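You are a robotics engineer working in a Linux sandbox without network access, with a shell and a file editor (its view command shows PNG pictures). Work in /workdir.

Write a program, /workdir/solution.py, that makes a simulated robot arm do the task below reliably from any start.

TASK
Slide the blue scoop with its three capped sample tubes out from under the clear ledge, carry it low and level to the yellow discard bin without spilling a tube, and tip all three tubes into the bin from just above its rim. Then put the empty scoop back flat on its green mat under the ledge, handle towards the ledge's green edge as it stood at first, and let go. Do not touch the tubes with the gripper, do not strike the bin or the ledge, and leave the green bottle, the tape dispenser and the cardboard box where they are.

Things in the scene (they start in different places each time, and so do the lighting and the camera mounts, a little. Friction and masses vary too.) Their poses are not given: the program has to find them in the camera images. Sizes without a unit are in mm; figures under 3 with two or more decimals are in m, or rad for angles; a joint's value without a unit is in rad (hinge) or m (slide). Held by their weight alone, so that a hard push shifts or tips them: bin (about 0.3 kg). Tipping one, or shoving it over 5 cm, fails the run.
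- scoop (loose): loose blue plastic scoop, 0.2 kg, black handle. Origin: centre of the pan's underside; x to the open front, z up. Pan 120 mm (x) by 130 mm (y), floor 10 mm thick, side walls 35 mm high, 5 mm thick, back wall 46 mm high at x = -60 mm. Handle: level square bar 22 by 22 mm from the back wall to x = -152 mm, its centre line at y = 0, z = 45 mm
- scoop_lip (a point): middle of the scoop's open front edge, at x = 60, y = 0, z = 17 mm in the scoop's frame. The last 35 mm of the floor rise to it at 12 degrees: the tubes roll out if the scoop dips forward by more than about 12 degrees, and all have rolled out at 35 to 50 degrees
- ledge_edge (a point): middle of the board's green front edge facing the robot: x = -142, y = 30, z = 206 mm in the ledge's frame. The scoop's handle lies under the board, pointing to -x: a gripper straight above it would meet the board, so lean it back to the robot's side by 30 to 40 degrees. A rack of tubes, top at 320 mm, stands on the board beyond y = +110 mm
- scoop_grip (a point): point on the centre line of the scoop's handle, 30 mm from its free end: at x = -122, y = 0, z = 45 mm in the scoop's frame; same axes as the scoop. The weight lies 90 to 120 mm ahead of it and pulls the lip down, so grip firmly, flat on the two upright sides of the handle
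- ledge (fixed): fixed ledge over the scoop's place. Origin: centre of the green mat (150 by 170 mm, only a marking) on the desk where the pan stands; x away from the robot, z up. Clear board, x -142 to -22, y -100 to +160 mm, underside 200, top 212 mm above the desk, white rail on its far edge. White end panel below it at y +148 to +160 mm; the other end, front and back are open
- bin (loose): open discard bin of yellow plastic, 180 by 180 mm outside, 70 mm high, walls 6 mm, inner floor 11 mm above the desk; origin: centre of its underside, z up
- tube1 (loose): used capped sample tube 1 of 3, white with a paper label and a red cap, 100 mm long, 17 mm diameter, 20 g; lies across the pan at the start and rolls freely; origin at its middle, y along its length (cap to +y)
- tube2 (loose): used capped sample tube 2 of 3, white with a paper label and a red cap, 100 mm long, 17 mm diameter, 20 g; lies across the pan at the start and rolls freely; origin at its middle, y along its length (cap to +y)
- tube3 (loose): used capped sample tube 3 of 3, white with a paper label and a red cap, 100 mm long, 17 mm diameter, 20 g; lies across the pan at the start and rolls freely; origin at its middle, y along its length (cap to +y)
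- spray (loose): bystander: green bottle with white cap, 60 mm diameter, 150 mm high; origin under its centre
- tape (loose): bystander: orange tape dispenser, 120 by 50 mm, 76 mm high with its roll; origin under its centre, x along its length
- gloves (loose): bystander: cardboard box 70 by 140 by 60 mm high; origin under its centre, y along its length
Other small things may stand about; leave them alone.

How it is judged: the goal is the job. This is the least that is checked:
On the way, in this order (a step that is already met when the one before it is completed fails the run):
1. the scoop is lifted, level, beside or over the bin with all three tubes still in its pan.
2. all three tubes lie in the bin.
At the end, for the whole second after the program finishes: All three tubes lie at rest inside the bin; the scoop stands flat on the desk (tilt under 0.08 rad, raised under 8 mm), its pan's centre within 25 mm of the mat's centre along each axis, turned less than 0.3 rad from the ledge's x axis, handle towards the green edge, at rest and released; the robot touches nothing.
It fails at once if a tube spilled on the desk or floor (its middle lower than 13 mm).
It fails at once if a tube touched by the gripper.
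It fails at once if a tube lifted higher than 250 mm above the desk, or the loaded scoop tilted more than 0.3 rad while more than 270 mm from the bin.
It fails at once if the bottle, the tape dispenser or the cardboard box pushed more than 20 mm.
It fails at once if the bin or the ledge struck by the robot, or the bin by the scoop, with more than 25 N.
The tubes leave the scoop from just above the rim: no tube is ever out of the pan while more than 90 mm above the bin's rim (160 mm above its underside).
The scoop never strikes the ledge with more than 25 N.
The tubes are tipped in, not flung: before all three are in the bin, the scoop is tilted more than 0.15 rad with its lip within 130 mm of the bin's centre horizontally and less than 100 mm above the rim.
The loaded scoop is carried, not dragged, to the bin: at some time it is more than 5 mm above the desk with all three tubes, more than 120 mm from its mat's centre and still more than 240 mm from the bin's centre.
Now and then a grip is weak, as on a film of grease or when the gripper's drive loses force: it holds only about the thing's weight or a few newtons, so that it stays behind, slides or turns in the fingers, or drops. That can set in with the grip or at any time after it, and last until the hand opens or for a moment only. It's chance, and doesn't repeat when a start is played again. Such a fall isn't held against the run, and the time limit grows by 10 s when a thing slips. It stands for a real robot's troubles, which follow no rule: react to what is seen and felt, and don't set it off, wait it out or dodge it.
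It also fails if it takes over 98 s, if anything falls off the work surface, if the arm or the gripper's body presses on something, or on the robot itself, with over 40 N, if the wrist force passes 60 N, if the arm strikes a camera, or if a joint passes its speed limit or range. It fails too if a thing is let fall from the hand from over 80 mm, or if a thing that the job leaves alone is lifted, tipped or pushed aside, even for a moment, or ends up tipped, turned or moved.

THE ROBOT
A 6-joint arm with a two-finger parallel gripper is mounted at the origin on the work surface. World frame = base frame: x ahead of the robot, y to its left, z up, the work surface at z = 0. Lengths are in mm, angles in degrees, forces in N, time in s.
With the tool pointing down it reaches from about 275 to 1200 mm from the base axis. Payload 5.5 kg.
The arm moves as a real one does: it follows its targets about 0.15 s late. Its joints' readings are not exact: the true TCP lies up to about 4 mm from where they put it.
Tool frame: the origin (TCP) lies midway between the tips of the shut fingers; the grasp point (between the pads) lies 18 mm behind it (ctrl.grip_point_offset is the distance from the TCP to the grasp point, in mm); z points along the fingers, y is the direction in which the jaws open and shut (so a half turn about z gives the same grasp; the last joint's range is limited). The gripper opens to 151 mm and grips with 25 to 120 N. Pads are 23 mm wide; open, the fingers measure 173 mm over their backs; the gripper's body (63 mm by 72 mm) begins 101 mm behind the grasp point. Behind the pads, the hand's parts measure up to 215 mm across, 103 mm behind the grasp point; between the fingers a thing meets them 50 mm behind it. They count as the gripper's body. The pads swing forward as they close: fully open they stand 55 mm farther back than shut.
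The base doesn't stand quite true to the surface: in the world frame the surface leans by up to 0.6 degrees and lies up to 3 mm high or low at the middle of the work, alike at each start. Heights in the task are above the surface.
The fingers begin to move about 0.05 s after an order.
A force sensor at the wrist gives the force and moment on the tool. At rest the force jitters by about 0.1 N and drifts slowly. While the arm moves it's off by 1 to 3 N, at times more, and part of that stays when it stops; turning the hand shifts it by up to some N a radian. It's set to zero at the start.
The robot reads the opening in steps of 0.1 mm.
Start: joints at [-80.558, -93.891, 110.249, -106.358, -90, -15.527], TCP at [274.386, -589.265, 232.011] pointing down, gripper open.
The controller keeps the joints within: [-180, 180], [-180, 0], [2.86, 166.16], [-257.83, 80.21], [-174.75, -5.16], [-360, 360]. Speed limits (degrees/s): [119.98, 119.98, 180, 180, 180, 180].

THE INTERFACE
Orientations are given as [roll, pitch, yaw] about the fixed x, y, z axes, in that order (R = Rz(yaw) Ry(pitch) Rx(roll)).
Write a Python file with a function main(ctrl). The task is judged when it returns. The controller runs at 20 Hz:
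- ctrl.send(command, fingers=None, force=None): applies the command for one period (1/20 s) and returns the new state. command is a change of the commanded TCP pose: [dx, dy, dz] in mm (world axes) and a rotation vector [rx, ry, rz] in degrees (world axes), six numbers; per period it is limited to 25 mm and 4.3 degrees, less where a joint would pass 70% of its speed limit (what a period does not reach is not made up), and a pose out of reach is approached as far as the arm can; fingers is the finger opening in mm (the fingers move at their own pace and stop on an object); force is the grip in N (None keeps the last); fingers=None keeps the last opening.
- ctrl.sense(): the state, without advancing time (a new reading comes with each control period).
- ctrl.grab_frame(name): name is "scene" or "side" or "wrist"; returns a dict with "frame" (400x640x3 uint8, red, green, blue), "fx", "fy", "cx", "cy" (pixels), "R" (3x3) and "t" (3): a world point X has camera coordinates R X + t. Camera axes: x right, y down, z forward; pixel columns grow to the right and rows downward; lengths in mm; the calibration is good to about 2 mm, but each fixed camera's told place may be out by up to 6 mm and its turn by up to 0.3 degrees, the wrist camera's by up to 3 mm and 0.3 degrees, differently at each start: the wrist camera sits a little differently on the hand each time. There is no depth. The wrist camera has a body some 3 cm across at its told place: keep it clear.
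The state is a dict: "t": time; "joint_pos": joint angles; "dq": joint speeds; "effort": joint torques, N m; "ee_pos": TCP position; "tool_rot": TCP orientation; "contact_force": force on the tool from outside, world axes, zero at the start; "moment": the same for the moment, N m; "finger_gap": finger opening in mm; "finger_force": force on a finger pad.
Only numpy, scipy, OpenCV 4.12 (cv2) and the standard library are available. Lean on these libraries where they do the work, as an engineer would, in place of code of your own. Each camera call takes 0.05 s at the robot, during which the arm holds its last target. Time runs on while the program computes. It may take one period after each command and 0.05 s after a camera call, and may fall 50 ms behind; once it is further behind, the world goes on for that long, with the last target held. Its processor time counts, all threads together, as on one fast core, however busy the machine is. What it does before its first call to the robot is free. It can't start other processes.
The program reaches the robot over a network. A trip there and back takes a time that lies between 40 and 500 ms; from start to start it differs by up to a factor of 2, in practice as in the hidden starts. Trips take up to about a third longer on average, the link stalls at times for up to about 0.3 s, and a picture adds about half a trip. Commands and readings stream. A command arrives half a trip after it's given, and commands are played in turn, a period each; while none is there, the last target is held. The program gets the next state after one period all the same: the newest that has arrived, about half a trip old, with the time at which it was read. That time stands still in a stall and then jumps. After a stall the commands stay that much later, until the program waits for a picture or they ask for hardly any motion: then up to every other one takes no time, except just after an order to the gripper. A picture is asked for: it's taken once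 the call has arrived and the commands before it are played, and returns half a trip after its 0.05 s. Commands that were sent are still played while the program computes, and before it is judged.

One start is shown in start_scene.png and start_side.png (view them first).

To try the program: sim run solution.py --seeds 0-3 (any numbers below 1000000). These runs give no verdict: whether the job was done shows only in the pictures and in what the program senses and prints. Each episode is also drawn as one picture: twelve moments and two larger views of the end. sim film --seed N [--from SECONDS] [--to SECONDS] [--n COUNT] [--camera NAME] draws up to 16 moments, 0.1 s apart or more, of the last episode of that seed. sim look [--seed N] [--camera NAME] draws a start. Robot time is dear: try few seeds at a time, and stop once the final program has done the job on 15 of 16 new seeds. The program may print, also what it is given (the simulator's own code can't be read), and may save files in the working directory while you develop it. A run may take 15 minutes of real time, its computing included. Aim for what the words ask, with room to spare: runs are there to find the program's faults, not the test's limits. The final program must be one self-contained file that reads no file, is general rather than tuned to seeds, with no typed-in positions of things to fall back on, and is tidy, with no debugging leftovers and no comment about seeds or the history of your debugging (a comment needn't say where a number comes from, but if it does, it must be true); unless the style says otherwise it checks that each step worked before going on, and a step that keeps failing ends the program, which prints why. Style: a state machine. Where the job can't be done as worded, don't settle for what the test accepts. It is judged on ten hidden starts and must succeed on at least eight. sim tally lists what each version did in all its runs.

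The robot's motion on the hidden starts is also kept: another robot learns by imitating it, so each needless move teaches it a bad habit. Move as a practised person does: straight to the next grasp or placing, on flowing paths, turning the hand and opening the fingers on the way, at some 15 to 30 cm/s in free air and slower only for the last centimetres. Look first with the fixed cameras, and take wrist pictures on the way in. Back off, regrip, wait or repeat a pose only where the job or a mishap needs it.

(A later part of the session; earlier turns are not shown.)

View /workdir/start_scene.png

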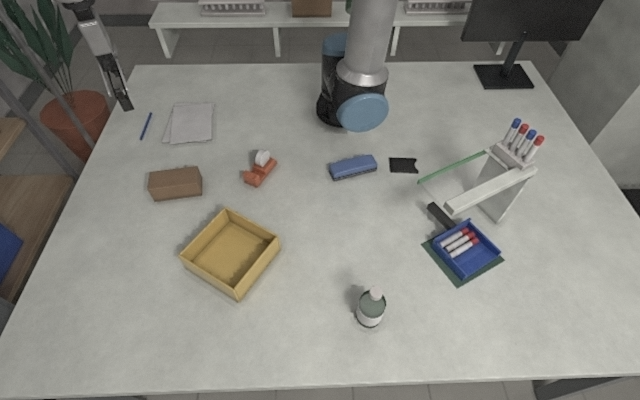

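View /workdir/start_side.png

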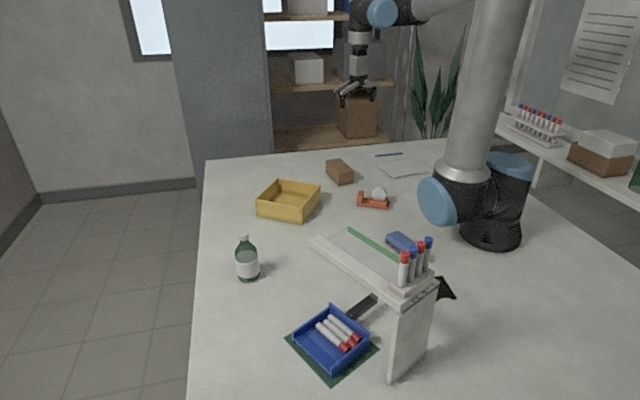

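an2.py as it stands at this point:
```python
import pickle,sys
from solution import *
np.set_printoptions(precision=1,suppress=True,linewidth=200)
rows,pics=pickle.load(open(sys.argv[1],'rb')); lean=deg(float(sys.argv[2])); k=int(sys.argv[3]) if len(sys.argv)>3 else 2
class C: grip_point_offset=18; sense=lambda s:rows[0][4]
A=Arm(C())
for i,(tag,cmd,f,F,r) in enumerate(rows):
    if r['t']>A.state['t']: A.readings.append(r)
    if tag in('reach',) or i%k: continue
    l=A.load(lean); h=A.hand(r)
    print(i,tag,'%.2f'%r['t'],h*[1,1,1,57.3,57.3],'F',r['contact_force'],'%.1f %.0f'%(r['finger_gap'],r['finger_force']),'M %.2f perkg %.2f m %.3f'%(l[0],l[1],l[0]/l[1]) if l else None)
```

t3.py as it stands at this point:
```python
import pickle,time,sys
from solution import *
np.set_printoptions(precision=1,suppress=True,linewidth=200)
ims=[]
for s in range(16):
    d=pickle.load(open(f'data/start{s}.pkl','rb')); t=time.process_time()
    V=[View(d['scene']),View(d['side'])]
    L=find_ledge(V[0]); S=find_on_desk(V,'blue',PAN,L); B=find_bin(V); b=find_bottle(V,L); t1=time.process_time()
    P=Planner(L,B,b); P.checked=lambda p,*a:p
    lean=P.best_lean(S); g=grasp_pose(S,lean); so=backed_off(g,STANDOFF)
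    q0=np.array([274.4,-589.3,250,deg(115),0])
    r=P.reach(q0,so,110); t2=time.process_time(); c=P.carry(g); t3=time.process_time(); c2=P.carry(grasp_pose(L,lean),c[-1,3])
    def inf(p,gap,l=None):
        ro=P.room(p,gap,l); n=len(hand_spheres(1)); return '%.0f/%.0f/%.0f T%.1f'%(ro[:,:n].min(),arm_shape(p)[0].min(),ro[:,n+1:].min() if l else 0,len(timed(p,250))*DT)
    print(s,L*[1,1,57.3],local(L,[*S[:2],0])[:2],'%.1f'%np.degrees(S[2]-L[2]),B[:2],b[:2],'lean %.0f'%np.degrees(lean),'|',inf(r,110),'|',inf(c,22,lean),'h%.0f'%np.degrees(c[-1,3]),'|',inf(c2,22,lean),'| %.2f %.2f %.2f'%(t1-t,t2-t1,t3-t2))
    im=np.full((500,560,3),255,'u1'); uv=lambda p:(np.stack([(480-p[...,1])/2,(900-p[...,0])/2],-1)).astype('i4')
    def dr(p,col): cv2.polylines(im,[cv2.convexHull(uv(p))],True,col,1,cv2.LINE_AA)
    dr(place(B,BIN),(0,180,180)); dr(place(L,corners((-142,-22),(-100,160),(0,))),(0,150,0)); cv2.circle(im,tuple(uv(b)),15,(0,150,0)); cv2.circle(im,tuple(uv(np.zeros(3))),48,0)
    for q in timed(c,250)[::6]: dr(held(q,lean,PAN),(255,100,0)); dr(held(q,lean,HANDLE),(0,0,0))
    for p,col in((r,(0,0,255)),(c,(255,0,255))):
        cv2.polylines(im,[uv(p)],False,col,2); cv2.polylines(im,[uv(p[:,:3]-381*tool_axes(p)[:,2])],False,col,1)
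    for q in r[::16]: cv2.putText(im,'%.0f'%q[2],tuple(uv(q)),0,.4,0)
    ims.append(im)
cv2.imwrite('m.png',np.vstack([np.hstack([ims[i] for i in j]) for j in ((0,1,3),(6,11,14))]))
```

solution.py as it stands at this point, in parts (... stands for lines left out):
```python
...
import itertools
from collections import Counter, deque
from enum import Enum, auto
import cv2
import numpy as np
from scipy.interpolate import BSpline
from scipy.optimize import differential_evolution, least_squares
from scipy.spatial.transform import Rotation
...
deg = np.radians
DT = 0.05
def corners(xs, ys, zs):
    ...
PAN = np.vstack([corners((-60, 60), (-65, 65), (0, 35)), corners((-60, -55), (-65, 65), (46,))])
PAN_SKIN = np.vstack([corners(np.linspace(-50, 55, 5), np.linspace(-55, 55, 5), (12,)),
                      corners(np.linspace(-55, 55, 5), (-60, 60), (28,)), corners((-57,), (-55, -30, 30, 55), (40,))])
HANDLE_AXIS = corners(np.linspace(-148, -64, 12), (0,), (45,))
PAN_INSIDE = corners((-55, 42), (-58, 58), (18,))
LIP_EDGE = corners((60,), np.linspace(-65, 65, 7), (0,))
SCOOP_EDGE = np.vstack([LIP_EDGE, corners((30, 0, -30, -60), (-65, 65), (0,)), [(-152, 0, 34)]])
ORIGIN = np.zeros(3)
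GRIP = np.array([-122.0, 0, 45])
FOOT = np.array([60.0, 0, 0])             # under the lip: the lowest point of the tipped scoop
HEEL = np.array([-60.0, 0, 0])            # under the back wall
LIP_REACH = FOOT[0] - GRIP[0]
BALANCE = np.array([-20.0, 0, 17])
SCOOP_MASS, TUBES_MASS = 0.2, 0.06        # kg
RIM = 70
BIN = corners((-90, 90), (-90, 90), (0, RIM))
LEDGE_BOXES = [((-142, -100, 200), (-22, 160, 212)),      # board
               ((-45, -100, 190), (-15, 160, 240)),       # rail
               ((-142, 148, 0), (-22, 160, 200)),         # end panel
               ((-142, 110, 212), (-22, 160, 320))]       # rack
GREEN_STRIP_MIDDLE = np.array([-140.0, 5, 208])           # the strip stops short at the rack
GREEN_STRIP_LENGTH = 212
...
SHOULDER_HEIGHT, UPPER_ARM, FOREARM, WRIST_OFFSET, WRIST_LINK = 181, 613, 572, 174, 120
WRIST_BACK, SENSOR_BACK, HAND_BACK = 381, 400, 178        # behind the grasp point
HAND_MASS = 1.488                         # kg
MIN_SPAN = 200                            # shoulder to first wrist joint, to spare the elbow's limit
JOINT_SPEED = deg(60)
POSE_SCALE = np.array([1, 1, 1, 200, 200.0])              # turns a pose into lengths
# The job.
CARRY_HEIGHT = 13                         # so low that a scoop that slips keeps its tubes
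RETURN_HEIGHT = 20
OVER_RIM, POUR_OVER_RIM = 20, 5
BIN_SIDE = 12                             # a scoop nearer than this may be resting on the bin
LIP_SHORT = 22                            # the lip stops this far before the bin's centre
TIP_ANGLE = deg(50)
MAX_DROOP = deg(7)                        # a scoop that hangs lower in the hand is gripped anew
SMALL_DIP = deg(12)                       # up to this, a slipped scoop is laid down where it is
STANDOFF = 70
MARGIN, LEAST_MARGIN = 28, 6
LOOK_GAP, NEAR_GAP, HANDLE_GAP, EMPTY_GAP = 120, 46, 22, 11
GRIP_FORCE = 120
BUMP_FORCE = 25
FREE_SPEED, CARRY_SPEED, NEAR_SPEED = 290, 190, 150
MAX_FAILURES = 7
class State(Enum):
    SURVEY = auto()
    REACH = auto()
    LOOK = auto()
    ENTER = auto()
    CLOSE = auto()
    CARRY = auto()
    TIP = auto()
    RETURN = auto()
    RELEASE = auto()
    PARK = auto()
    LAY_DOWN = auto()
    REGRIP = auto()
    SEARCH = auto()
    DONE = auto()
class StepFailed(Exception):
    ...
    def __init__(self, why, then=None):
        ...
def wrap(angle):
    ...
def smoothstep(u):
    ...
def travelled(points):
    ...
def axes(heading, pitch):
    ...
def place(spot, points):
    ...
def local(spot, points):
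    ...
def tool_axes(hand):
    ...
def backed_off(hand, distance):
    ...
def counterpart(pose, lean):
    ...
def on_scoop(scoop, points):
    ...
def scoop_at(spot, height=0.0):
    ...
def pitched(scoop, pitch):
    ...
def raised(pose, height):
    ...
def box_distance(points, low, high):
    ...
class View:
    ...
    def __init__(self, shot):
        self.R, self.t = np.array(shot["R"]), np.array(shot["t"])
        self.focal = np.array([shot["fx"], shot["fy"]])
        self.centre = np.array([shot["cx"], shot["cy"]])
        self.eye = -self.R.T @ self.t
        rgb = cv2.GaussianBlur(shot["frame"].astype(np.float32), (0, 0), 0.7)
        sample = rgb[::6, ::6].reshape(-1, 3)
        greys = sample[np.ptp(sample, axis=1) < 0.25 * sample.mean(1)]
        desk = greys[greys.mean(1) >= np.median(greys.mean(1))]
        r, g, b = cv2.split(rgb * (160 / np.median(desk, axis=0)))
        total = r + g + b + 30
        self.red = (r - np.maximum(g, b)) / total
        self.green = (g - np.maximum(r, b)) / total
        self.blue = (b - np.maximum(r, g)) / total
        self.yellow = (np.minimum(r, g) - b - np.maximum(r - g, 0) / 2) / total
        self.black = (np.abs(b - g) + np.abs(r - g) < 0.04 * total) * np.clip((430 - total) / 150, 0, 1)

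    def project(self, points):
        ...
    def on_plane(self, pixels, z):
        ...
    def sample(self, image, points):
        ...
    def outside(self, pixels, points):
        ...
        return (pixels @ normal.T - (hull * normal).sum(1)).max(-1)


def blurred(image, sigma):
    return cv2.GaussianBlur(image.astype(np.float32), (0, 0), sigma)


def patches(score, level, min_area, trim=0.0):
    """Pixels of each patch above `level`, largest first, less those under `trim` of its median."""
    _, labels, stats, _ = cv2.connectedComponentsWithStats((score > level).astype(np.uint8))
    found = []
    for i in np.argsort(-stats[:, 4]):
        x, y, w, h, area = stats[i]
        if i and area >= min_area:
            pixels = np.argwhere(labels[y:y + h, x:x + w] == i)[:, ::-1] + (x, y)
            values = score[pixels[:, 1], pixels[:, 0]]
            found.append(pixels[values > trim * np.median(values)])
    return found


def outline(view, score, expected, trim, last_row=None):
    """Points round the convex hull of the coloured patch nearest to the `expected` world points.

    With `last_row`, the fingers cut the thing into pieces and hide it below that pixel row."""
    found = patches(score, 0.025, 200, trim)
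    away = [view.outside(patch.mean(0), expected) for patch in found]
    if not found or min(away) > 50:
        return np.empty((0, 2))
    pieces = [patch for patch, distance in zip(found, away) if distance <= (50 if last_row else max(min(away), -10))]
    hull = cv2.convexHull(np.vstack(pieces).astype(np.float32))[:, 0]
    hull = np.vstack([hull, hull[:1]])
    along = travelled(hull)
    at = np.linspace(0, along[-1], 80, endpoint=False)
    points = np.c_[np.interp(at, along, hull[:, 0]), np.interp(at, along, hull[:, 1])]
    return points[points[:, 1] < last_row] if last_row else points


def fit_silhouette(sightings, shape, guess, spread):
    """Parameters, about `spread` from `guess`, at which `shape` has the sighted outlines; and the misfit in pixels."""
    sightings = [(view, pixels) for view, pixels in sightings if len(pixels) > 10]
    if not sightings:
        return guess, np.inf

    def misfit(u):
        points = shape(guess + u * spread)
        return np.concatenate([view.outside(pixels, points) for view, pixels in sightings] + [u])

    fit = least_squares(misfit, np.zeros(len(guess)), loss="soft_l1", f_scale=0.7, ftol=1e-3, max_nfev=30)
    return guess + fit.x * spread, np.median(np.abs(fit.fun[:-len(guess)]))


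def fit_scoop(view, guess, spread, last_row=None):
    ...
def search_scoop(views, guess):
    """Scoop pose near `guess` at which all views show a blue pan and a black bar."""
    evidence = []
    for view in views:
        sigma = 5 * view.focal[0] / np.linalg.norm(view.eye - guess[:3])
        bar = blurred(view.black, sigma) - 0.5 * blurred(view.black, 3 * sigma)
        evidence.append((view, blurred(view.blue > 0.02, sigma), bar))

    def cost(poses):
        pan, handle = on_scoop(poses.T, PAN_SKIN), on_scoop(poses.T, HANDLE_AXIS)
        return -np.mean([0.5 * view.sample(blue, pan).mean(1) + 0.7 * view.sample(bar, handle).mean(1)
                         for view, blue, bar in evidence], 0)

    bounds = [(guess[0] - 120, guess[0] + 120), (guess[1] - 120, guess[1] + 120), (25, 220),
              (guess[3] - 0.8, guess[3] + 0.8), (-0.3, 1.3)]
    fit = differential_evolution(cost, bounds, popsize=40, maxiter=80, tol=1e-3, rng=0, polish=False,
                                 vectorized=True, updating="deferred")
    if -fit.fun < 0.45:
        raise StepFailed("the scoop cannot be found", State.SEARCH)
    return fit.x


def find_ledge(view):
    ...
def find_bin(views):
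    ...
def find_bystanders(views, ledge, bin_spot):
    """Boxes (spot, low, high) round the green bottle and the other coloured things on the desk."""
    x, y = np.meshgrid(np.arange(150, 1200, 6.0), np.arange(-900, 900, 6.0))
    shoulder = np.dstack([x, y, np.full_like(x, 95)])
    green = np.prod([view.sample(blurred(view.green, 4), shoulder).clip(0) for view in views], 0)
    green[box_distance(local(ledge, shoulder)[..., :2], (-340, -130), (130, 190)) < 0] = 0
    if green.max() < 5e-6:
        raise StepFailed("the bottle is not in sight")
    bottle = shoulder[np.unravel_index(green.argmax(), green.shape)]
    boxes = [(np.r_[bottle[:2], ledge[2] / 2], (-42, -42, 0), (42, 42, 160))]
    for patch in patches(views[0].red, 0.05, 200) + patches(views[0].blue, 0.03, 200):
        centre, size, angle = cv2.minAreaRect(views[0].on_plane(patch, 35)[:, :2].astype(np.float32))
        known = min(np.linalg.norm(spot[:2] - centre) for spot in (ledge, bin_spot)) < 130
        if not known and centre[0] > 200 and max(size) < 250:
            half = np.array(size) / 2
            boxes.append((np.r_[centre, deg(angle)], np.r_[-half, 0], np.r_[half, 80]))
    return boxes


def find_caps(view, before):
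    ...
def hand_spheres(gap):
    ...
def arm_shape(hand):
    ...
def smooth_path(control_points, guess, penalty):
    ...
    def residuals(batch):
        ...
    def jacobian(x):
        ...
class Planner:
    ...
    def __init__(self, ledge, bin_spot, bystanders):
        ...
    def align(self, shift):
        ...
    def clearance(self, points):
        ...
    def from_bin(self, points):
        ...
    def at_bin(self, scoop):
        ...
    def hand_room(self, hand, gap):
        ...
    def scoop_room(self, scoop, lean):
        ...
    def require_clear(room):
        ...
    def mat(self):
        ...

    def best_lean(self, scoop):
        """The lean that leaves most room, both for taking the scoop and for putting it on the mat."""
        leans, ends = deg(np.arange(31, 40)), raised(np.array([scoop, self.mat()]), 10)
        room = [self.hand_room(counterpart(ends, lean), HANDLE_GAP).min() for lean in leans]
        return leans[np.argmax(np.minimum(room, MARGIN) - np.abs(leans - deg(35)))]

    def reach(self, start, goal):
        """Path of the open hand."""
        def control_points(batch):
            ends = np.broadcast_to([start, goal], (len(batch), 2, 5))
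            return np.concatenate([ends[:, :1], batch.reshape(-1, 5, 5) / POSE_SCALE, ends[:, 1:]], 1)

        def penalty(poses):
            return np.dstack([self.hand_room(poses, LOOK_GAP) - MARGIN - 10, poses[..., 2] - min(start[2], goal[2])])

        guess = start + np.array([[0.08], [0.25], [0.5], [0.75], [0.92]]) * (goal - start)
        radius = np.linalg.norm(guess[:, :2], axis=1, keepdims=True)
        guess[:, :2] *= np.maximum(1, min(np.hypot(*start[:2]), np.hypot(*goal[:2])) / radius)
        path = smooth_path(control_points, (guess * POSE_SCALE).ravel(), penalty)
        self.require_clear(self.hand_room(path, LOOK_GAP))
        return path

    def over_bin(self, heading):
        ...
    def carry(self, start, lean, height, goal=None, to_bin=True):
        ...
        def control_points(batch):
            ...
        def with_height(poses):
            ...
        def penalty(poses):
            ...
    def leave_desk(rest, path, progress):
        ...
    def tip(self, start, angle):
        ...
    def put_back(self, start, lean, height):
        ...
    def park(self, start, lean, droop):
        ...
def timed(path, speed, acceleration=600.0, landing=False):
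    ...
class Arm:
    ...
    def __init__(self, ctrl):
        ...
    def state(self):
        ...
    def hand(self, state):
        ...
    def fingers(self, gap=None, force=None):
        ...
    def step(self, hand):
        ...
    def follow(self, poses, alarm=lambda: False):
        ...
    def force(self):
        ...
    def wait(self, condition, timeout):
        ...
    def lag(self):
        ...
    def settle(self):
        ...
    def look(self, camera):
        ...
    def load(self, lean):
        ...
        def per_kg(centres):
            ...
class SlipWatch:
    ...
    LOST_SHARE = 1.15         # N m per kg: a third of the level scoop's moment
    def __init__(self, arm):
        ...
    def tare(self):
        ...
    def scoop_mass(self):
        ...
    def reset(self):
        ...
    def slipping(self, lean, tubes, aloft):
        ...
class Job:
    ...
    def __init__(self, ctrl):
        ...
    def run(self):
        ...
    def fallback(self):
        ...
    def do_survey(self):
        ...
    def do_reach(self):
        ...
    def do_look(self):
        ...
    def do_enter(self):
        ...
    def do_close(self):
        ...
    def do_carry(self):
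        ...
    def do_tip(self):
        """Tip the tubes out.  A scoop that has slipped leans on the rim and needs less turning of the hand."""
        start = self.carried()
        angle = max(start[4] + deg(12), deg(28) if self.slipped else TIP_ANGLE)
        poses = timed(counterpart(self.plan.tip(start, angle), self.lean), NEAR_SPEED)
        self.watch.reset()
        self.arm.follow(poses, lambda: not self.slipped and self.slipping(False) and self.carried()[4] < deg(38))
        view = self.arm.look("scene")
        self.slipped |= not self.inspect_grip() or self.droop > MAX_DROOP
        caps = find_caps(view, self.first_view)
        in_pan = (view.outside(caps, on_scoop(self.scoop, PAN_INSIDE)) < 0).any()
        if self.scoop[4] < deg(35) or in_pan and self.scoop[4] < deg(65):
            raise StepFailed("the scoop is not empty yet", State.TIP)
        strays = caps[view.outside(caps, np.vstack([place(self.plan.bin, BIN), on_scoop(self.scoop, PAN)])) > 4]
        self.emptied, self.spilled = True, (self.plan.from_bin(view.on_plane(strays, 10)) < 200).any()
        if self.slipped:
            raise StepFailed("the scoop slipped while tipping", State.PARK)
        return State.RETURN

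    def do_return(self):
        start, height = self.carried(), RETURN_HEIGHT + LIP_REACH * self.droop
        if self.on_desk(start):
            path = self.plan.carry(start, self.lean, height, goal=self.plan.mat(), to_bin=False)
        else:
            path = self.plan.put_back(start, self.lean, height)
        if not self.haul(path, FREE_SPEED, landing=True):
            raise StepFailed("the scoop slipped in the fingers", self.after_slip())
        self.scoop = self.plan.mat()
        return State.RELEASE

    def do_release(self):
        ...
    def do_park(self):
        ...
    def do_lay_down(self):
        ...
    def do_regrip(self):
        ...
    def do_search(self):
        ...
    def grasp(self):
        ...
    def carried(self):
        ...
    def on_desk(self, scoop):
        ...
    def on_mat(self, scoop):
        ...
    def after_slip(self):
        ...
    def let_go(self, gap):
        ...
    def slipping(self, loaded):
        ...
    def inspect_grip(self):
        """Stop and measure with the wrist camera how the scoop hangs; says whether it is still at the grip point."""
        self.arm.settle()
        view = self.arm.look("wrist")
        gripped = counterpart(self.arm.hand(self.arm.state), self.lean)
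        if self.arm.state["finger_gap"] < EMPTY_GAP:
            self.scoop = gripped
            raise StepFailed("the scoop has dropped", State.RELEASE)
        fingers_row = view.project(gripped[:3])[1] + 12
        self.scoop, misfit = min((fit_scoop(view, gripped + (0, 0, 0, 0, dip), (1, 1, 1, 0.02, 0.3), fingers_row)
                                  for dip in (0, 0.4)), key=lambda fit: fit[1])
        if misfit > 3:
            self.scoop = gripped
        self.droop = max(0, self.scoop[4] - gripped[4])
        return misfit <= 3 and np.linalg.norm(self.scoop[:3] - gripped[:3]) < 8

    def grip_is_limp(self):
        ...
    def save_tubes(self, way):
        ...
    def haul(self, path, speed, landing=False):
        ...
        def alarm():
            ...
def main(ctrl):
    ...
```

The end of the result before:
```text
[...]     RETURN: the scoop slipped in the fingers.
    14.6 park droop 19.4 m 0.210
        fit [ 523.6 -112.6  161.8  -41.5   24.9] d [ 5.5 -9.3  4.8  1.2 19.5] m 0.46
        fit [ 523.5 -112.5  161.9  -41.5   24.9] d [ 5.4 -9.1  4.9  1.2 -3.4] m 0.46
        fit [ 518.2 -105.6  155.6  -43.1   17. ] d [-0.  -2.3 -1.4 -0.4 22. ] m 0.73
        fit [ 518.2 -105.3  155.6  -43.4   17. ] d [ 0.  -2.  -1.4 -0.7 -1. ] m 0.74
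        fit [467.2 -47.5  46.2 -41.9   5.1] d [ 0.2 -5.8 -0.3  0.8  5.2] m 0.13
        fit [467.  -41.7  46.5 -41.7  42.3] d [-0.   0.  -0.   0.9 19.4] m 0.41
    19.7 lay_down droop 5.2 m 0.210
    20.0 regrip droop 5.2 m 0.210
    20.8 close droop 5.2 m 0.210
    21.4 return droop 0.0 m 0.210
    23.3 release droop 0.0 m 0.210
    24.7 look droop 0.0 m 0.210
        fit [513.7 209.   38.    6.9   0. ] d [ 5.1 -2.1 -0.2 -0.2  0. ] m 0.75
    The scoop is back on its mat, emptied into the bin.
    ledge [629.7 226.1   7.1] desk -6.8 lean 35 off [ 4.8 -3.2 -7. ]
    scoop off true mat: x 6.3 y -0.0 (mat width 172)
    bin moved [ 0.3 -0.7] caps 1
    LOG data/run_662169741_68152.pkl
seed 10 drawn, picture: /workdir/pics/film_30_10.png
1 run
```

```bash
cd /workdir; python3 an2.py data/run_638987872_101615.pkl 37 1 | awk '($3>10.3 && $3<12.3)' | cut -c1-140; python3 an2.py data/run_610039978_70520.pkl 36 2 | awk '($3>21.6 && $3<23)'| cut -c1-140
cat > t9.py <<'E'
import pickle,glob,sys
from solution import *
np.set_printoptions(precision=1,suppress=True,linewidth=220); U=np.array([1,1,1,57.3,57.3]); ims=[]
for fn,leans in (('638987872_101615',37),('610039978_70520',31),('662169741_68152',35),('100183630_55977',37)):
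    rows,pics=pickle.load(open(f'data/run_{fn}.pkl','rb'))
    class C: grip_point_offset=18; sense=lambda s:rows[0][4]
    A=Arm(C()); last=0
    for n,i,st,f in pics:
        if n!='wrist' or st['finger_gap']>23 or st['finger_gap']<11 or st['t']-last<.8: continue
        last=st['t']; v=View(f); g=counterpart(A.hand(st),deg(leans)); row=v.project(g[:3])[1]+12
        F=[fit_scoop(v,g+(0,0,0,0,d),(1,1,1,.02,.3),row) for d in (0,.4)]
        print(fn,'%.1f'%st['t'],*[f'{(p-g)*U} {m:.2f}' for p,m in F]); p=min(F,key=lambda f:f[1])[0]
        im=f['frame'][...,::-1].copy(); cv2.polylines(im,[cv2.convexHull(v.project(on_scoop(p,PAN)).round().astype('i4'))],True,(0,255,255),1)
        for q in outline(v,v.blue,on_scoop(g,PAN),.35,row): cv2.circle(im,tuple(q.round().astype(int)),1,(0,0,255),-1)
        ims.append(im[60:330,150:550])
while len(ims)%4: ims.append(ims[0]*0)
cv2.imwrite('m.png',np.vstack([np.hstack(ims[i:i+4]) for i in range(0,len(ims),4)]))
E
python3 t9.py
```

View /workdir/m.png

```text
184 tip 10.34 [ 510.8 -129.9  152.4  -50.3   28.4] F [ 3.   6.3 -3.5] 17.8 122 M 0.66 perkg 2.93 m 0.225
185 tip 10.37 [ 511.5 -130.7  154.6  -50.3   27.6] F [ 3.   6.3 -3.6] 17.8 122 M 0.65 perkg 2.82 m 0.230
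186 tip 10.42 [ 512.9 -132.3  159.   -50.3   26. ] F [ 2.8  7.4 -3.5] 17.8 122 M 0.65 perkg 2.76 m 0.234
187 tip 10.49 [ 515.1 -135.   165.4  -50.3   23.6] F [ 1.7  6.2 -3.8] 17.8 122 M 0.63 perkg 2.64 m 0.239
188 tip 10.53 [ 516.1 -136.3  168.3  -50.3   22.5] F [ 2.2  6.4 -3.3] 17.8 122 M 0.51 perkg 2.50 m 0.204
189 tip 10.55 [ 516.9 -137.3  170.5  -50.3   21.7] F [ 2.5  6.4 -3. ] 17.8 123 M 0.51 perkg 2.45 m 0.207
190 tip 10.64 [ 520.  -141.1  178.   -50.3   18.8] F [ 2.8  6.1 -1.9] 17.8 123 M 0.58 perkg 2.32 m 0.251
191 tip 10.68 [ 521.5 -142.9  181.3  -50.3   17.4] F [ 2.5  6.8 -2.3] 17.8 123 M 0.28 perkg 2.14 m 0.132
192 tip 10.75 [ 524.  -146.   186.6  -50.3   15.3] F [ 3.   6.5 -2.8] 17.8 123 M 0.35 perkg 2.04 m 0.172
193 tip 10.77 [ 524.7 -146.7  187.9  -50.3   14.7] F [ 2.5  5.9 -3.1] 17.8 123 M 0.50 perkg 1.84 m 0.274
194 tip 10.82 [ 526.6 -149.1  191.6  -50.3   13.1] F [ 2.7  5.7 -2.4] 17.8 123 M 0.41 perkg 1.83 m 0.227
195 tip 10.87 [ 528.7 -151.7  195.4  -50.3   11.5] F [ 2.7  5.9 -3.1] 17.8 123 M 0.19 perkg 1.72 m 0.112
196 tip 10.92 [ 530.8 -154.3  198.9  -50.3    9.9] F [ 1.9  6.  -2.2] 17.8 123 M 0.26 perkg 1.56 m 0.169
197 tip 10.99 [ 534.2 -158.4  204.1  -50.3    7.5] F [ 2.8  6.5 -1.9] 17.8 123 M 0.23 perkg 1.45 m 0.160
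198 tip 11.02 [ 535.4 -159.7  205.8  -50.3    6.7] F [ 3.2  6.6 -2.2] 17.8 123 M 0.21 perkg 1.23 m 0.170
199 tip 11.02 [ 535.4 -159.7  205.8  -50.3    6.7] F [ 3.2  6.6 -2.2] 17.8 123 M 0.21 perkg 1.23 m 0.170
200 tip 11.02 [ 535.4 -159.7  205.8  -50.3    6.7] F [ 3.2  6.6 -2.2] 17.8 123 M 0.21 perkg 1.23 m 0.170
201 tip 11.02 [ 535.4 -159.7  205.8  -50.3    6.7] F [ 3.2  6.6 -2.2] 17.8 123 M 0.21 perkg 1.23 m 0.170
202 tip 11.24 [ 546.3 -173.1  219.5  -50.3   -0.4] F [ 4.1  4.2 -1.8] 17.8 123 None
203 tip 11.28 [ 547.9 -174.9  221.1  -50.4   -1.2] F [ 4.6  4.6 -0.5] 17.8 123 None
204 tip 11.32 [ 548.7 -176.1  222.   -50.4   -1.8] F [ 4.   4.5 -1.6] 17.8 123 M 0.02 perkg 0.38 m 0.055
205 tip 11.38 [ 549.5 -177.1  223.   -50.4   -2.5] F [ 2.1  6.4 -2.7] 17.8 123 M -0.11 perkg 0.37 m -0.289
206 tip 11.43 [ 550.5 -178.2  224.   -50.3   -3.2] F [ 1.6  7.6 -2.5] 17.8 123 M 0.14 perkg 0.48 m 0.292
207 tip 11.49 [ 553.2 -181.3  226.6  -50.3   -4.8] F [ 2.9  6.1 -2.1] 17.8 123 M 0.09 perkg 0.52 m 0.182
208 tip 11.95 [ 567.9 -199.3  237.6  -50.4  -12.8] F [ 3.4  4.9 -1.7] 17.8 123 None
209 park 12.27 [ 568.1 -199.5  237.9  -50.4  -13. ] F [ 2.9  5.  -1.8] 17.8 123 None
380 close 21.69 [467.6 -19.8  38.7 -43.6  36. ] F [-3.5  0.1 -1.5] 26.4 0 M -0.08 perkg 3.32 m -0.023
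382 close 21.79 [468.1 -20.1  38.8 -43.6  36. ] F [-5.4  0.9  4.8] 18.0 121 M -0.47 perkg 3.35 m -0.141
384 return 21.90 [468.1 -20.2  38.8 -43.6  36.1] F [-5.3  0.9  4.6] 18.0 121 M -0.97 perkg 3.28 m -0.295
386 return 21.98 [468.2 -20.2  38.8 -43.6  36.1] F [-5.8  1.   4.8] 18.0 121 M -1.03 perkg 3.34 m -0.310
388 return 22.10 [468.2 -20.2  38.9 -43.6  36.1] F [-3.4 -0.6  2.1] 18.0 121 M -1.01 perkg 3.32 m -0.303
390 return 22.20 [468.  -20.1  39.7 -43.6  36. ] F [-3.1  0.2 -3.2] 18.0 121 M -1.04 perkg 3.34 m -0.310
392 return 22.29 [467.6 -19.6  42.5 -43.5  35.9] F [-4.  -0.3 -5. ] 18.0 121 M 0.73 perkg 3.48 m 0.208
394 return 22.37 [468.1 -18.7  47.5 -43.2  36. ] F [-2.9 -0.3 -2.7] 18.0 121 M 0.25 perkg 3.35 m 0.074
396 return 22.46 [469.2 -15.8  53.5 -42.4  36. ] F [-3.1 -0.7 -2.8] 17.8 124 M 0.27 perkg 3.15 m 0.086
398 return 22.58 [471.8  -7.8  56.8 -40.   36. ] F [-2.9 -0.8 -3.3] 17.8 124 M 0.67 perkg 3.13 m 0.213
400 return 22.69 [475.4   3.7  57.2 -36.7  35.9] F [-3.7 -0.6 -4.5] 17.8 124 M 0.70 perkg 3.22 m 0.216
402 return 22.77 [477.8  11.4  57.3 -34.4  35.9] F [-3.3  0.7 -3.5] 17.8 124 M 0.72 perkg 3.33 m 0.218
404 return 22.89 [479.3  16.4  57.4 -32.9  35.9] F [-3.3 -0.  -3.7] 17.8 124 M 0.73 perkg 3.36 m 0.216
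638987872_101615 12.2 [-0.3 -0.9 -0.9 -0.2  8.2] 0.11 [-0.3 -1.  -0.9 -0.2  8.3] 0.11
638987872_101615 13.8 [-0.1 -1.1 -0.7 -0.4  8.1] 0.05 [-0.1 -1.  -0.9 -0.5  8. ] 0.02
638987872_101615 18.2 [ 6.2  0.  -0.1 -5.  18.1] 0.48 [ 6.2 -0.  -0.1 -5.  18.1] 0.48
610039978_70520 11.6 [ 1.5  0.4  0.7 -0.1 24.8] 0.04 [ 1.6  0.3  0.7 -0.1 24.9] 0.04
610039978_70520 13.3 [ 1.6  0.6  0.2  0.2 25.1] 0.12 [ 1.7  0.6  0.3  0.2 25.2] 0.12
610039978_70520 17.9 [ 1.4 -0.  -0.6  0.5 27.6] 1.35 [ 1.4 -0.  -0.5  0.5 27.6] 1.36
610039978_70520 23.2 [ 0.8  0.6 -0.  -0.9 11.6] 1.21 [ 0.9  0.6  0.  -0.9 11.7] 1.21
662169741_68152 12.4 [-2.3 -1.3 -0.   0.   1.6] 0.07 [-0.   0.  -0.   0.  40.2] 0.30
662169741_68152 14.6 [ 5.4 -9.3  4.8  1.2 19.4] 0.45 [ 5.3 -9.2  5.   1.2 19.4] 0.45
662169741_68152 16.5 [-0.  -2.3 -1.4 -0.4 22. ] 0.73 [ 0.  -2.  -1.4 -0.7 22. ] 0.74
662169741_68152 19.7 [ 0.2 -5.8 -0.3  0.8  5.2] 0.13 [-0.   0.  -0.   0.9 42.3] 0.41
100183630_55977 7.4 [ 0.1 -2.2 -0.   2.2  5.9] 0.66 [ 0.2 -2.2  0.   2.2  5.9] 0.66
100183630_55977 11.5 [-0.4 -0.7  0.3  0.7  1.8] 0.09 [-0.   0.  -0.   0.7 40.4] 0.38
100183630_55977 19.0 [ 0.5  0.6  0.3 -0.4  9.4] 0.06 [ 0.5  0.6  0.4 -0.4  9.4] 0.06
100183630_55977 20.6 [ 0.2  0.4  0.9 -0.4  9.6] 0.11 [ 0.3  0.4  0.9 -0.4  9.7] 0.10
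100183630_55977 24.4 [ 0.1 -0.5 -0.  -0.1  6.4] 0.11 [ 0.1 -0.5  0.  -0.1  6.4] 0.11
```

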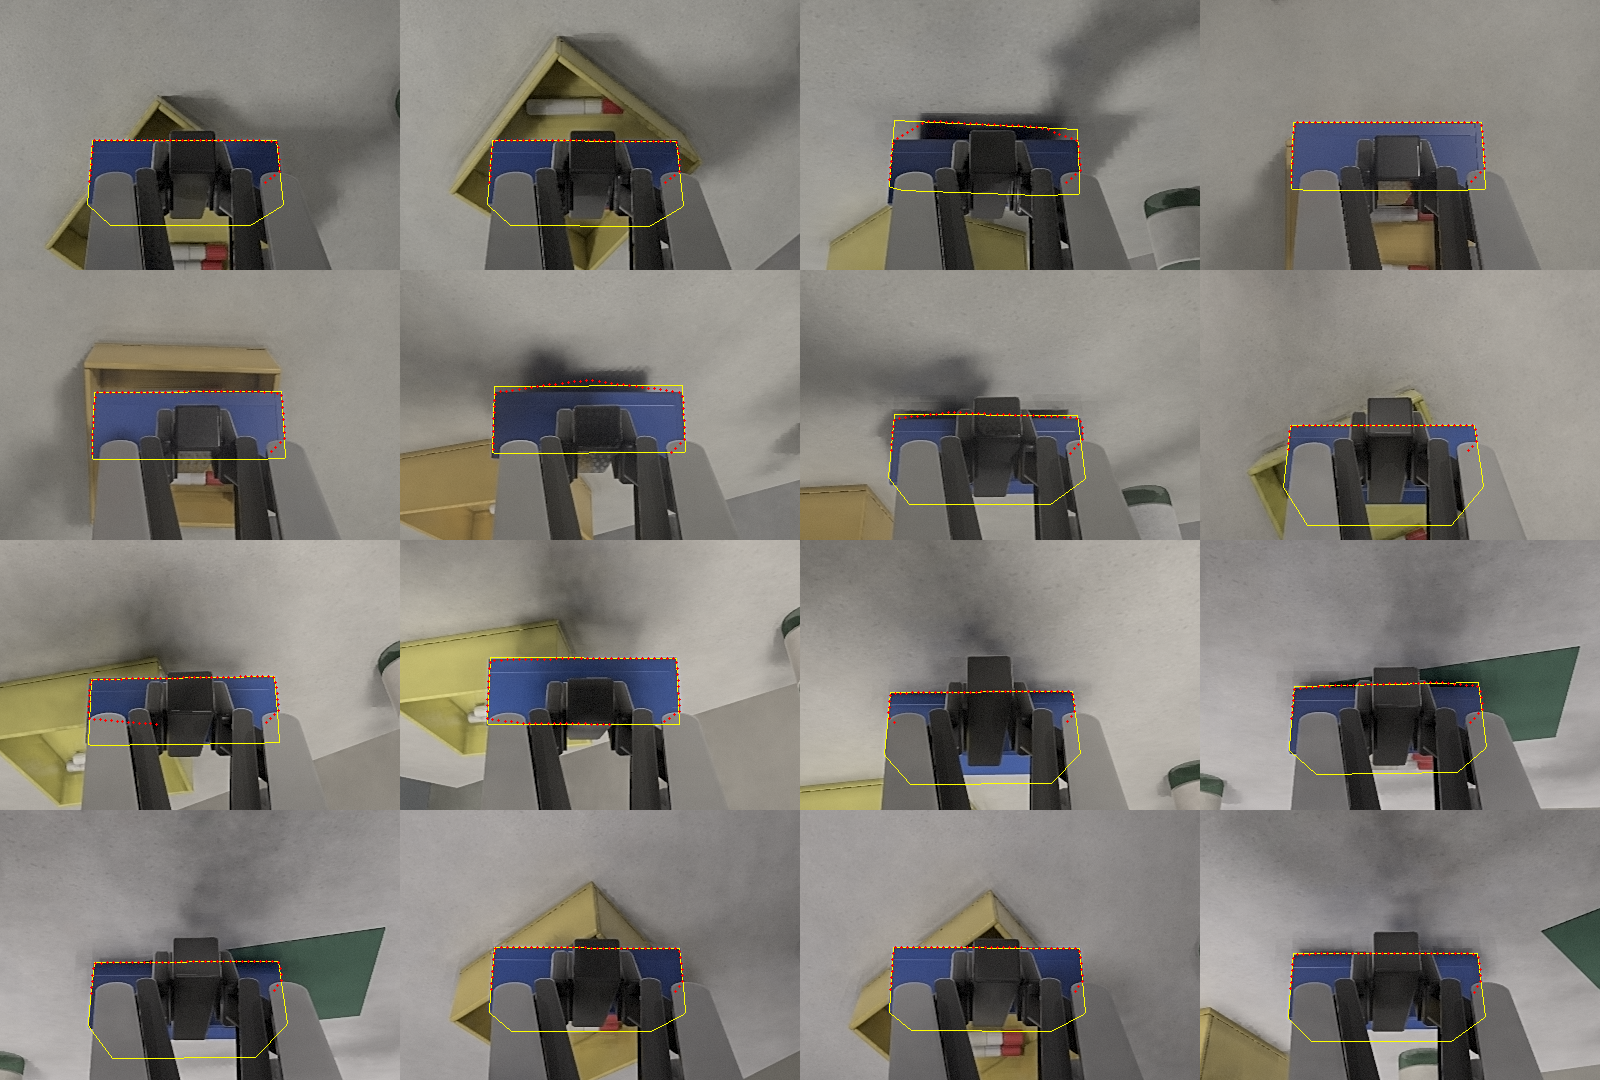

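```bash
cd /workdir; python3 - <<'E'
s=open('solution.py').read()
def rep(a,b):
    global s
    assert s.count(a)==1,a
    s=s.replace(a,b)
rep('''            pixels = np.argwhere(labels[y:y + h, x:x + w] == i)[:, ::-1] + (x, y)
            values = score[pixels[:, 1], pixels[:, 0]]
            found.append(pixels[values > trim * np.median(values)])
''','''            values, inside = score[y:y + h, x:x + w], labels[y:y + h, x:x + w] == i
            strong = (inside & (values > trim * np.median(values[inside]))).astype(np.uint8)
            strong = cv2.morphologyEx(strong, cv2.MORPH_OPEN, np.ones((grain, grain), np.uint8))
            if strong.any():
                found.append(np.argwhere(strong)[:, ::-1] + (x, y))
''')
rep('''def patches(score, level, min_area, trim=0.0):
    """Pixels of each patch above `level`, largest first, less those under `trim` of its median."""''','''def patches(score, level, min_area, trim=0.0, grain=1):
    """Pixels of each patch above `level`, largest first, less those under `trim` of its median and specks."""''')
rep("found = patches(score, 0.025, 200, trim)","found = patches(score, 0.025, 200, trim, grain=3)")
rep("self.blue = (b - np.maximum(r, g)) / total","self.blue = (b - np.maximum(r, g) - 3) / total")
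rep("np.median(np.abs(fit.fun[:-len(guess)]))","np.abs(fit.fun[:-len(guess)]).clip(0, 5).mean()")
rep("view.blue > 0.02,","view.blue > 0.012,")
rep("patches(views[0].blue, 0.03, 200)","patches(views[0].blue, 0.02, 200)")
rep("MAX_DROOP = deg(7) ","MAX_DROOP = deg(12)")
rep('''    def reach(self''','''    def spare_lean(self, lean, wanted):
        """How much of the `wanted` further lean the arm has room for at the mat."""
        extra = np.linspace(0, max(0, wanted), 10)
        span = arm_shape(counterpart(self.mat(), lean) + np.outer(extra, (0, 0, 0, 0, 1)))[0]
        return extra[span > MIN_SPAN - 10].max(initial=0)

    def reach(self''')
rep('''        start, height = self.carried(), RETURN''','''        extra = self.plan.spare_lean(self.lean, self.droop - deg(1))
        self.lean, self.droop = self.lean + extra, self.droop - extra
        start, height = self.carried(), RETURN''')
rep('''        self.arm.follow(poses, lambda: not self.slipped and self.slipping(False) and self.carried()[4] < deg(38))
        view = self.arm.look("scene")
        self.slipped |= not self.inspect_grip() or self.droop > MAX_DROOP
''','''        stop = self.arm.follow(poses, lambda: not self.slipped and self.slipping(False) and self.carried()[4] < deg(38))
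        view = self.arm.look("scene")
        self.slipped |= not self.inspect_grip() or self.droop > (MAX_DROOP if stop is None else deg(4))
''')
rep("fingers_row = view.project(gripped[:3])[1] + 12","fingers_row = view.project(gripped[:3])[1] + 4")
open('solution.py','w').write(s)
E
sed -i 's/\[1\]+12/[1]+4/' t9.py; python3 t9.py
cat > t10.py <<'E'
import pickle,glob
from solution import *
np.set_printoptions(precision=1,suppress=True,linewidth=220); U=np.array([1,1,1,57.3,57.3])
o=[]
for s in range(16):
    d=pickle.load(open(f'data/start{s}.pkl','rb')); V=[View(d['scene']),View(d['side'])]
    L=find_ledge(V[0]); S,m=fit_scoop(V[0],scoop_at(L),(30,30,0,.3,0)); B=find_bin(V); b=find_bystanders(V,L,B)
    print(s,S*U,'%.2f'%m,B*[1,1,57.3],[x[0][:2].round().tolist() for x in b])
for fn in sorted(glob.glob('data/run_*')):
    rows,pics=pickle.load(open(fn,'rb'))
    class C: grip_point_offset=18; sense=lambda s:rows[0][4]
    A=Arm(C()); n,i,st,f=pics[2]; h=A.hand(st); g=counterpart(backed_off(h,-70),h[4]); p,m=fit_scoop(View(f),g,(20,20,2,.2,0)); print(fn[-10:],(p-g)*U,'%.2f'%m,end=' | ')
E
python3 t10.py
```

View /workdir/m.png

```text
638987872_101615 12.2 [-0.5 -0.6 -0.7 -0.2  7.9] 0.28 [-0.4 -0.7 -0.7 -0.2  8. ] 0.28
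638987872_101615 13.8 [-0.2 -0.6 -0.6 -0.5  7.8] 0.25 [-0.2 -0.7 -0.6 -0.5  7.9] 0.25
638987872_101615 18.2 [ 6.6  0.4 -0.1 -5.4 17. ] 1.58 [ 6.6  0.4 -0.2 -5.4 16.9] 1.58
610039978_70520 11.6 [ 0.3  1.1  0.3 -0.1 23.7] 0.15 [ 0.4  1.1  0.3 -0.1 23.7] 0.15
610039978_70520 13.3 [ 0.3  1.4 -0.  -0.1 23.7] 0.19 [ 0.3  1.4 -0.  -0.1 23.7] 0.19
610039978_70520 17.9 [ 1.3  0.5 -0.   0.3 25.2] 0.73 [ 1.3  0.5 -0.   0.3 25.3] 0.73
610039978_70520 23.2 [-0.6  1.   0.6 -0.1 10.1] 0.41 [-0.6  1.   0.7 -0.1 10.2] 0.41
662169741_68152 12.4 [-2.4 -0.9  0.1  0.3  1.1] 0.23 [-0.   0.  -0.   0.2 40. ] 1.03
662169741_68152 14.6 [-1.9 -3.6  0.1  1.6 11.7] 0.22 [-1.8 -3.6  0.1  1.6 11.8] 0.22
662169741_68152 16.5 [-1.4 -2.7 -0.1  0.7 22. ] 0.28 [-1.4 -2.7 -0.   0.7 22.1] 0.28
662169741_68152 19.7 [-0.1 -5.6 -0.3  1.   4.9] 0.15 [-0.   0.  -0.   1.1 42.3] 1.04
100183630_55977 7.4 [ 0.1 -0.4 -0.   0.9  5. ] 0.45 [ 0.1 -0.4  0.   0.9  5. ] 0.45
100183630_55977 11.5 [-0.4 -0.1  0.2  0.2  1.5] 0.33 [-0.   0.  -0.   0.1 40.1] 1.15
100183630_55977 19.0 [ 0.3  0.5  0.2 -0.   9.1] 0.16 [ 0.4  0.5  0.3 -0.   9.1] 0.16
100183630_55977 20.6 [ 0.2  0.6  0.8 -0.4  9.5] 0.24 [ 0.3  0.5  0.8 -0.4  9.6] 0.24
100183630_55977 24.4 [-0.2 -0.6 -0.   0.2  6.1] 0.21 [-0.1 -0.6 -0.   0.2  6.1] 0.21
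0 [487.1 233.4  45.    6.2   0. ] 0.50 [ 620.2 -313.7   51.6] [[762.0, 6.0], [380.0, -504.0], [299.0, -264.0], [301.0, 16.0]]
1 [495.1 253.   45.   26.8   0. ] 0.51 [ 617.8 -322.5   -5.2] [[768.0, -18.0], [411.0, -510.0], [332.0, -308.0], [319.0, 13.0], [586.0, -889.0]]
2 [463.2 247.8  45.   -0.8   0. ] 0.61 [ 640.3 -297.1   65.8] [[780.0, 30.0], [375.0, -522.0], [339.0, -313.0], [314.0, 18.0]]
3 [450.9 194.8  45.   13.1   0. ] 0.62 [ 634.6 -269.    49.8] [[792.0, -24.0], [399.0, -519.0], [320.0, -313.0], [316.0, 13.0]]
4 [502.3 255.2  45.    2.1   0. ] 0.93 [ 653.9 -327.6   81.8] [[786.0, 0.0], [311.0, -316.0], [305.0, 14.0]]
5 [488.4 280.5  45.    3.7   0. ] 0.56 [ 622.8 -273.   -14.9] [[774.0, 24.0], [368.0, -506.0], [335.0, -333.0], [311.0, 11.0]]
6 [493.2 228.5  45.    9.8   0. ] 0.72 [ 600.3 -251.2  -10. ] [[762.0, -48.0], [319.0, -351.0], [364.0, -520.0], [412.0, -512.0], [588.0, -911.0], [315.0, 13.0]]
7 [481.5 294.3  45.   12.2   0. ] 0.49 [ 642.7 -274.8  -30.4] [[768.0, -6.0], [312.0, -310.0], [462.0, -911.0], [309.0, 17.0]]
8 [496.1 267.4  45.   22.1   0. ] 0.72 [ 635.  -280.1    1.5] [[762.0, -36.0], [308.0, -318.0], [322.0, 11.0]]
9 [513.3 191.5  45.   28.5   0. ] 0.47 [ 637.5 -309.4   62.8] [[786.0, 48.0], [369.0, -516.0], [336.0, -284.0], [308.0, 17.0]]
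10 [514.9 194.   45.   11.7   0. ] 0.54 [ 642.6 -326.1   60.7] [[792.0, -18.0], [306.0, -327.0], [315.0, 20.0]]
11 [445.2 269.9  45.   -1.4   0. ] 0.53 [ 624.3 -257.2    4.7] [[768.0, -18.0], [368.0, -518.0], [318.0, -333.0], [309.0, 9.0]]
12 [468.6 293.4  45.    3.8   0. ] 0.66 [ 659.6 -316.4   -9.5] [[792.0, 12.0], [344.0, -296.0], [319.0, 13.0]]
13 [489.4 308.6  45.    2.3   0. ] 0.69 [ 589.8 -254.8  -28.6] [[786.0, 30.0], [369.0, -527.0], [342.0, -343.0], [313.0, 15.0]]
14 [514.1 191.9  45.   28.1   0. ] 0.31 [ 634.9 -233.2   71.7] [[792.0, -12.0], [286.0, -343.0], [588.0, -907.0], [312.0, 17.0]]
15 [493.7 282.7  45.    1.9   0. ] 0.45 [ 599.6 -283.4  -24.8] [[786.0, -24.0], [399.0, -520.0], [332.0, -323.0], [315.0, 15.0], [579.0, -896.0]]
_55977.pkl [-1.8 -0.6 -5.   0.7  0. ] 0.66 | _80176.pkl [ 5.1 -1.9 -6.8  0.9  0. ] 0.87 | 101615.pkl [-9.7  7.5 -5.6  0.3  0. ] 0.70 | _70520.pkl [ 3.6  4.3 -7.8  0.4  0. ] 1.14 | _43105.pkl [ 1.1 -0.6 -5.9  0.4  0. ] 1.12 | _70520.pkl [ 3.6  4.3 -7.9  0.4  0. ] 1.14 | 101615.pkl [-9.7  7.5 -5.6  0.3  0. ] 0.69 | _68152.pkl [-1.2 -3.2 -7.1 -0.1  0. ] 0.90 | _89221.pkl [ 1.7  3.5 -8.6  0.5  0. ] 0.88 | 104549.pkl [-2.  -6.3 -5.1  0.4  0. ] 0.69 | _60836.pkl [ 4.6 -2.  -8.5 -0.1  0. ] 0.86 | _92562.pkl [ 1.4  1.  -6.1  0.3  0. ] 0.79 |
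```

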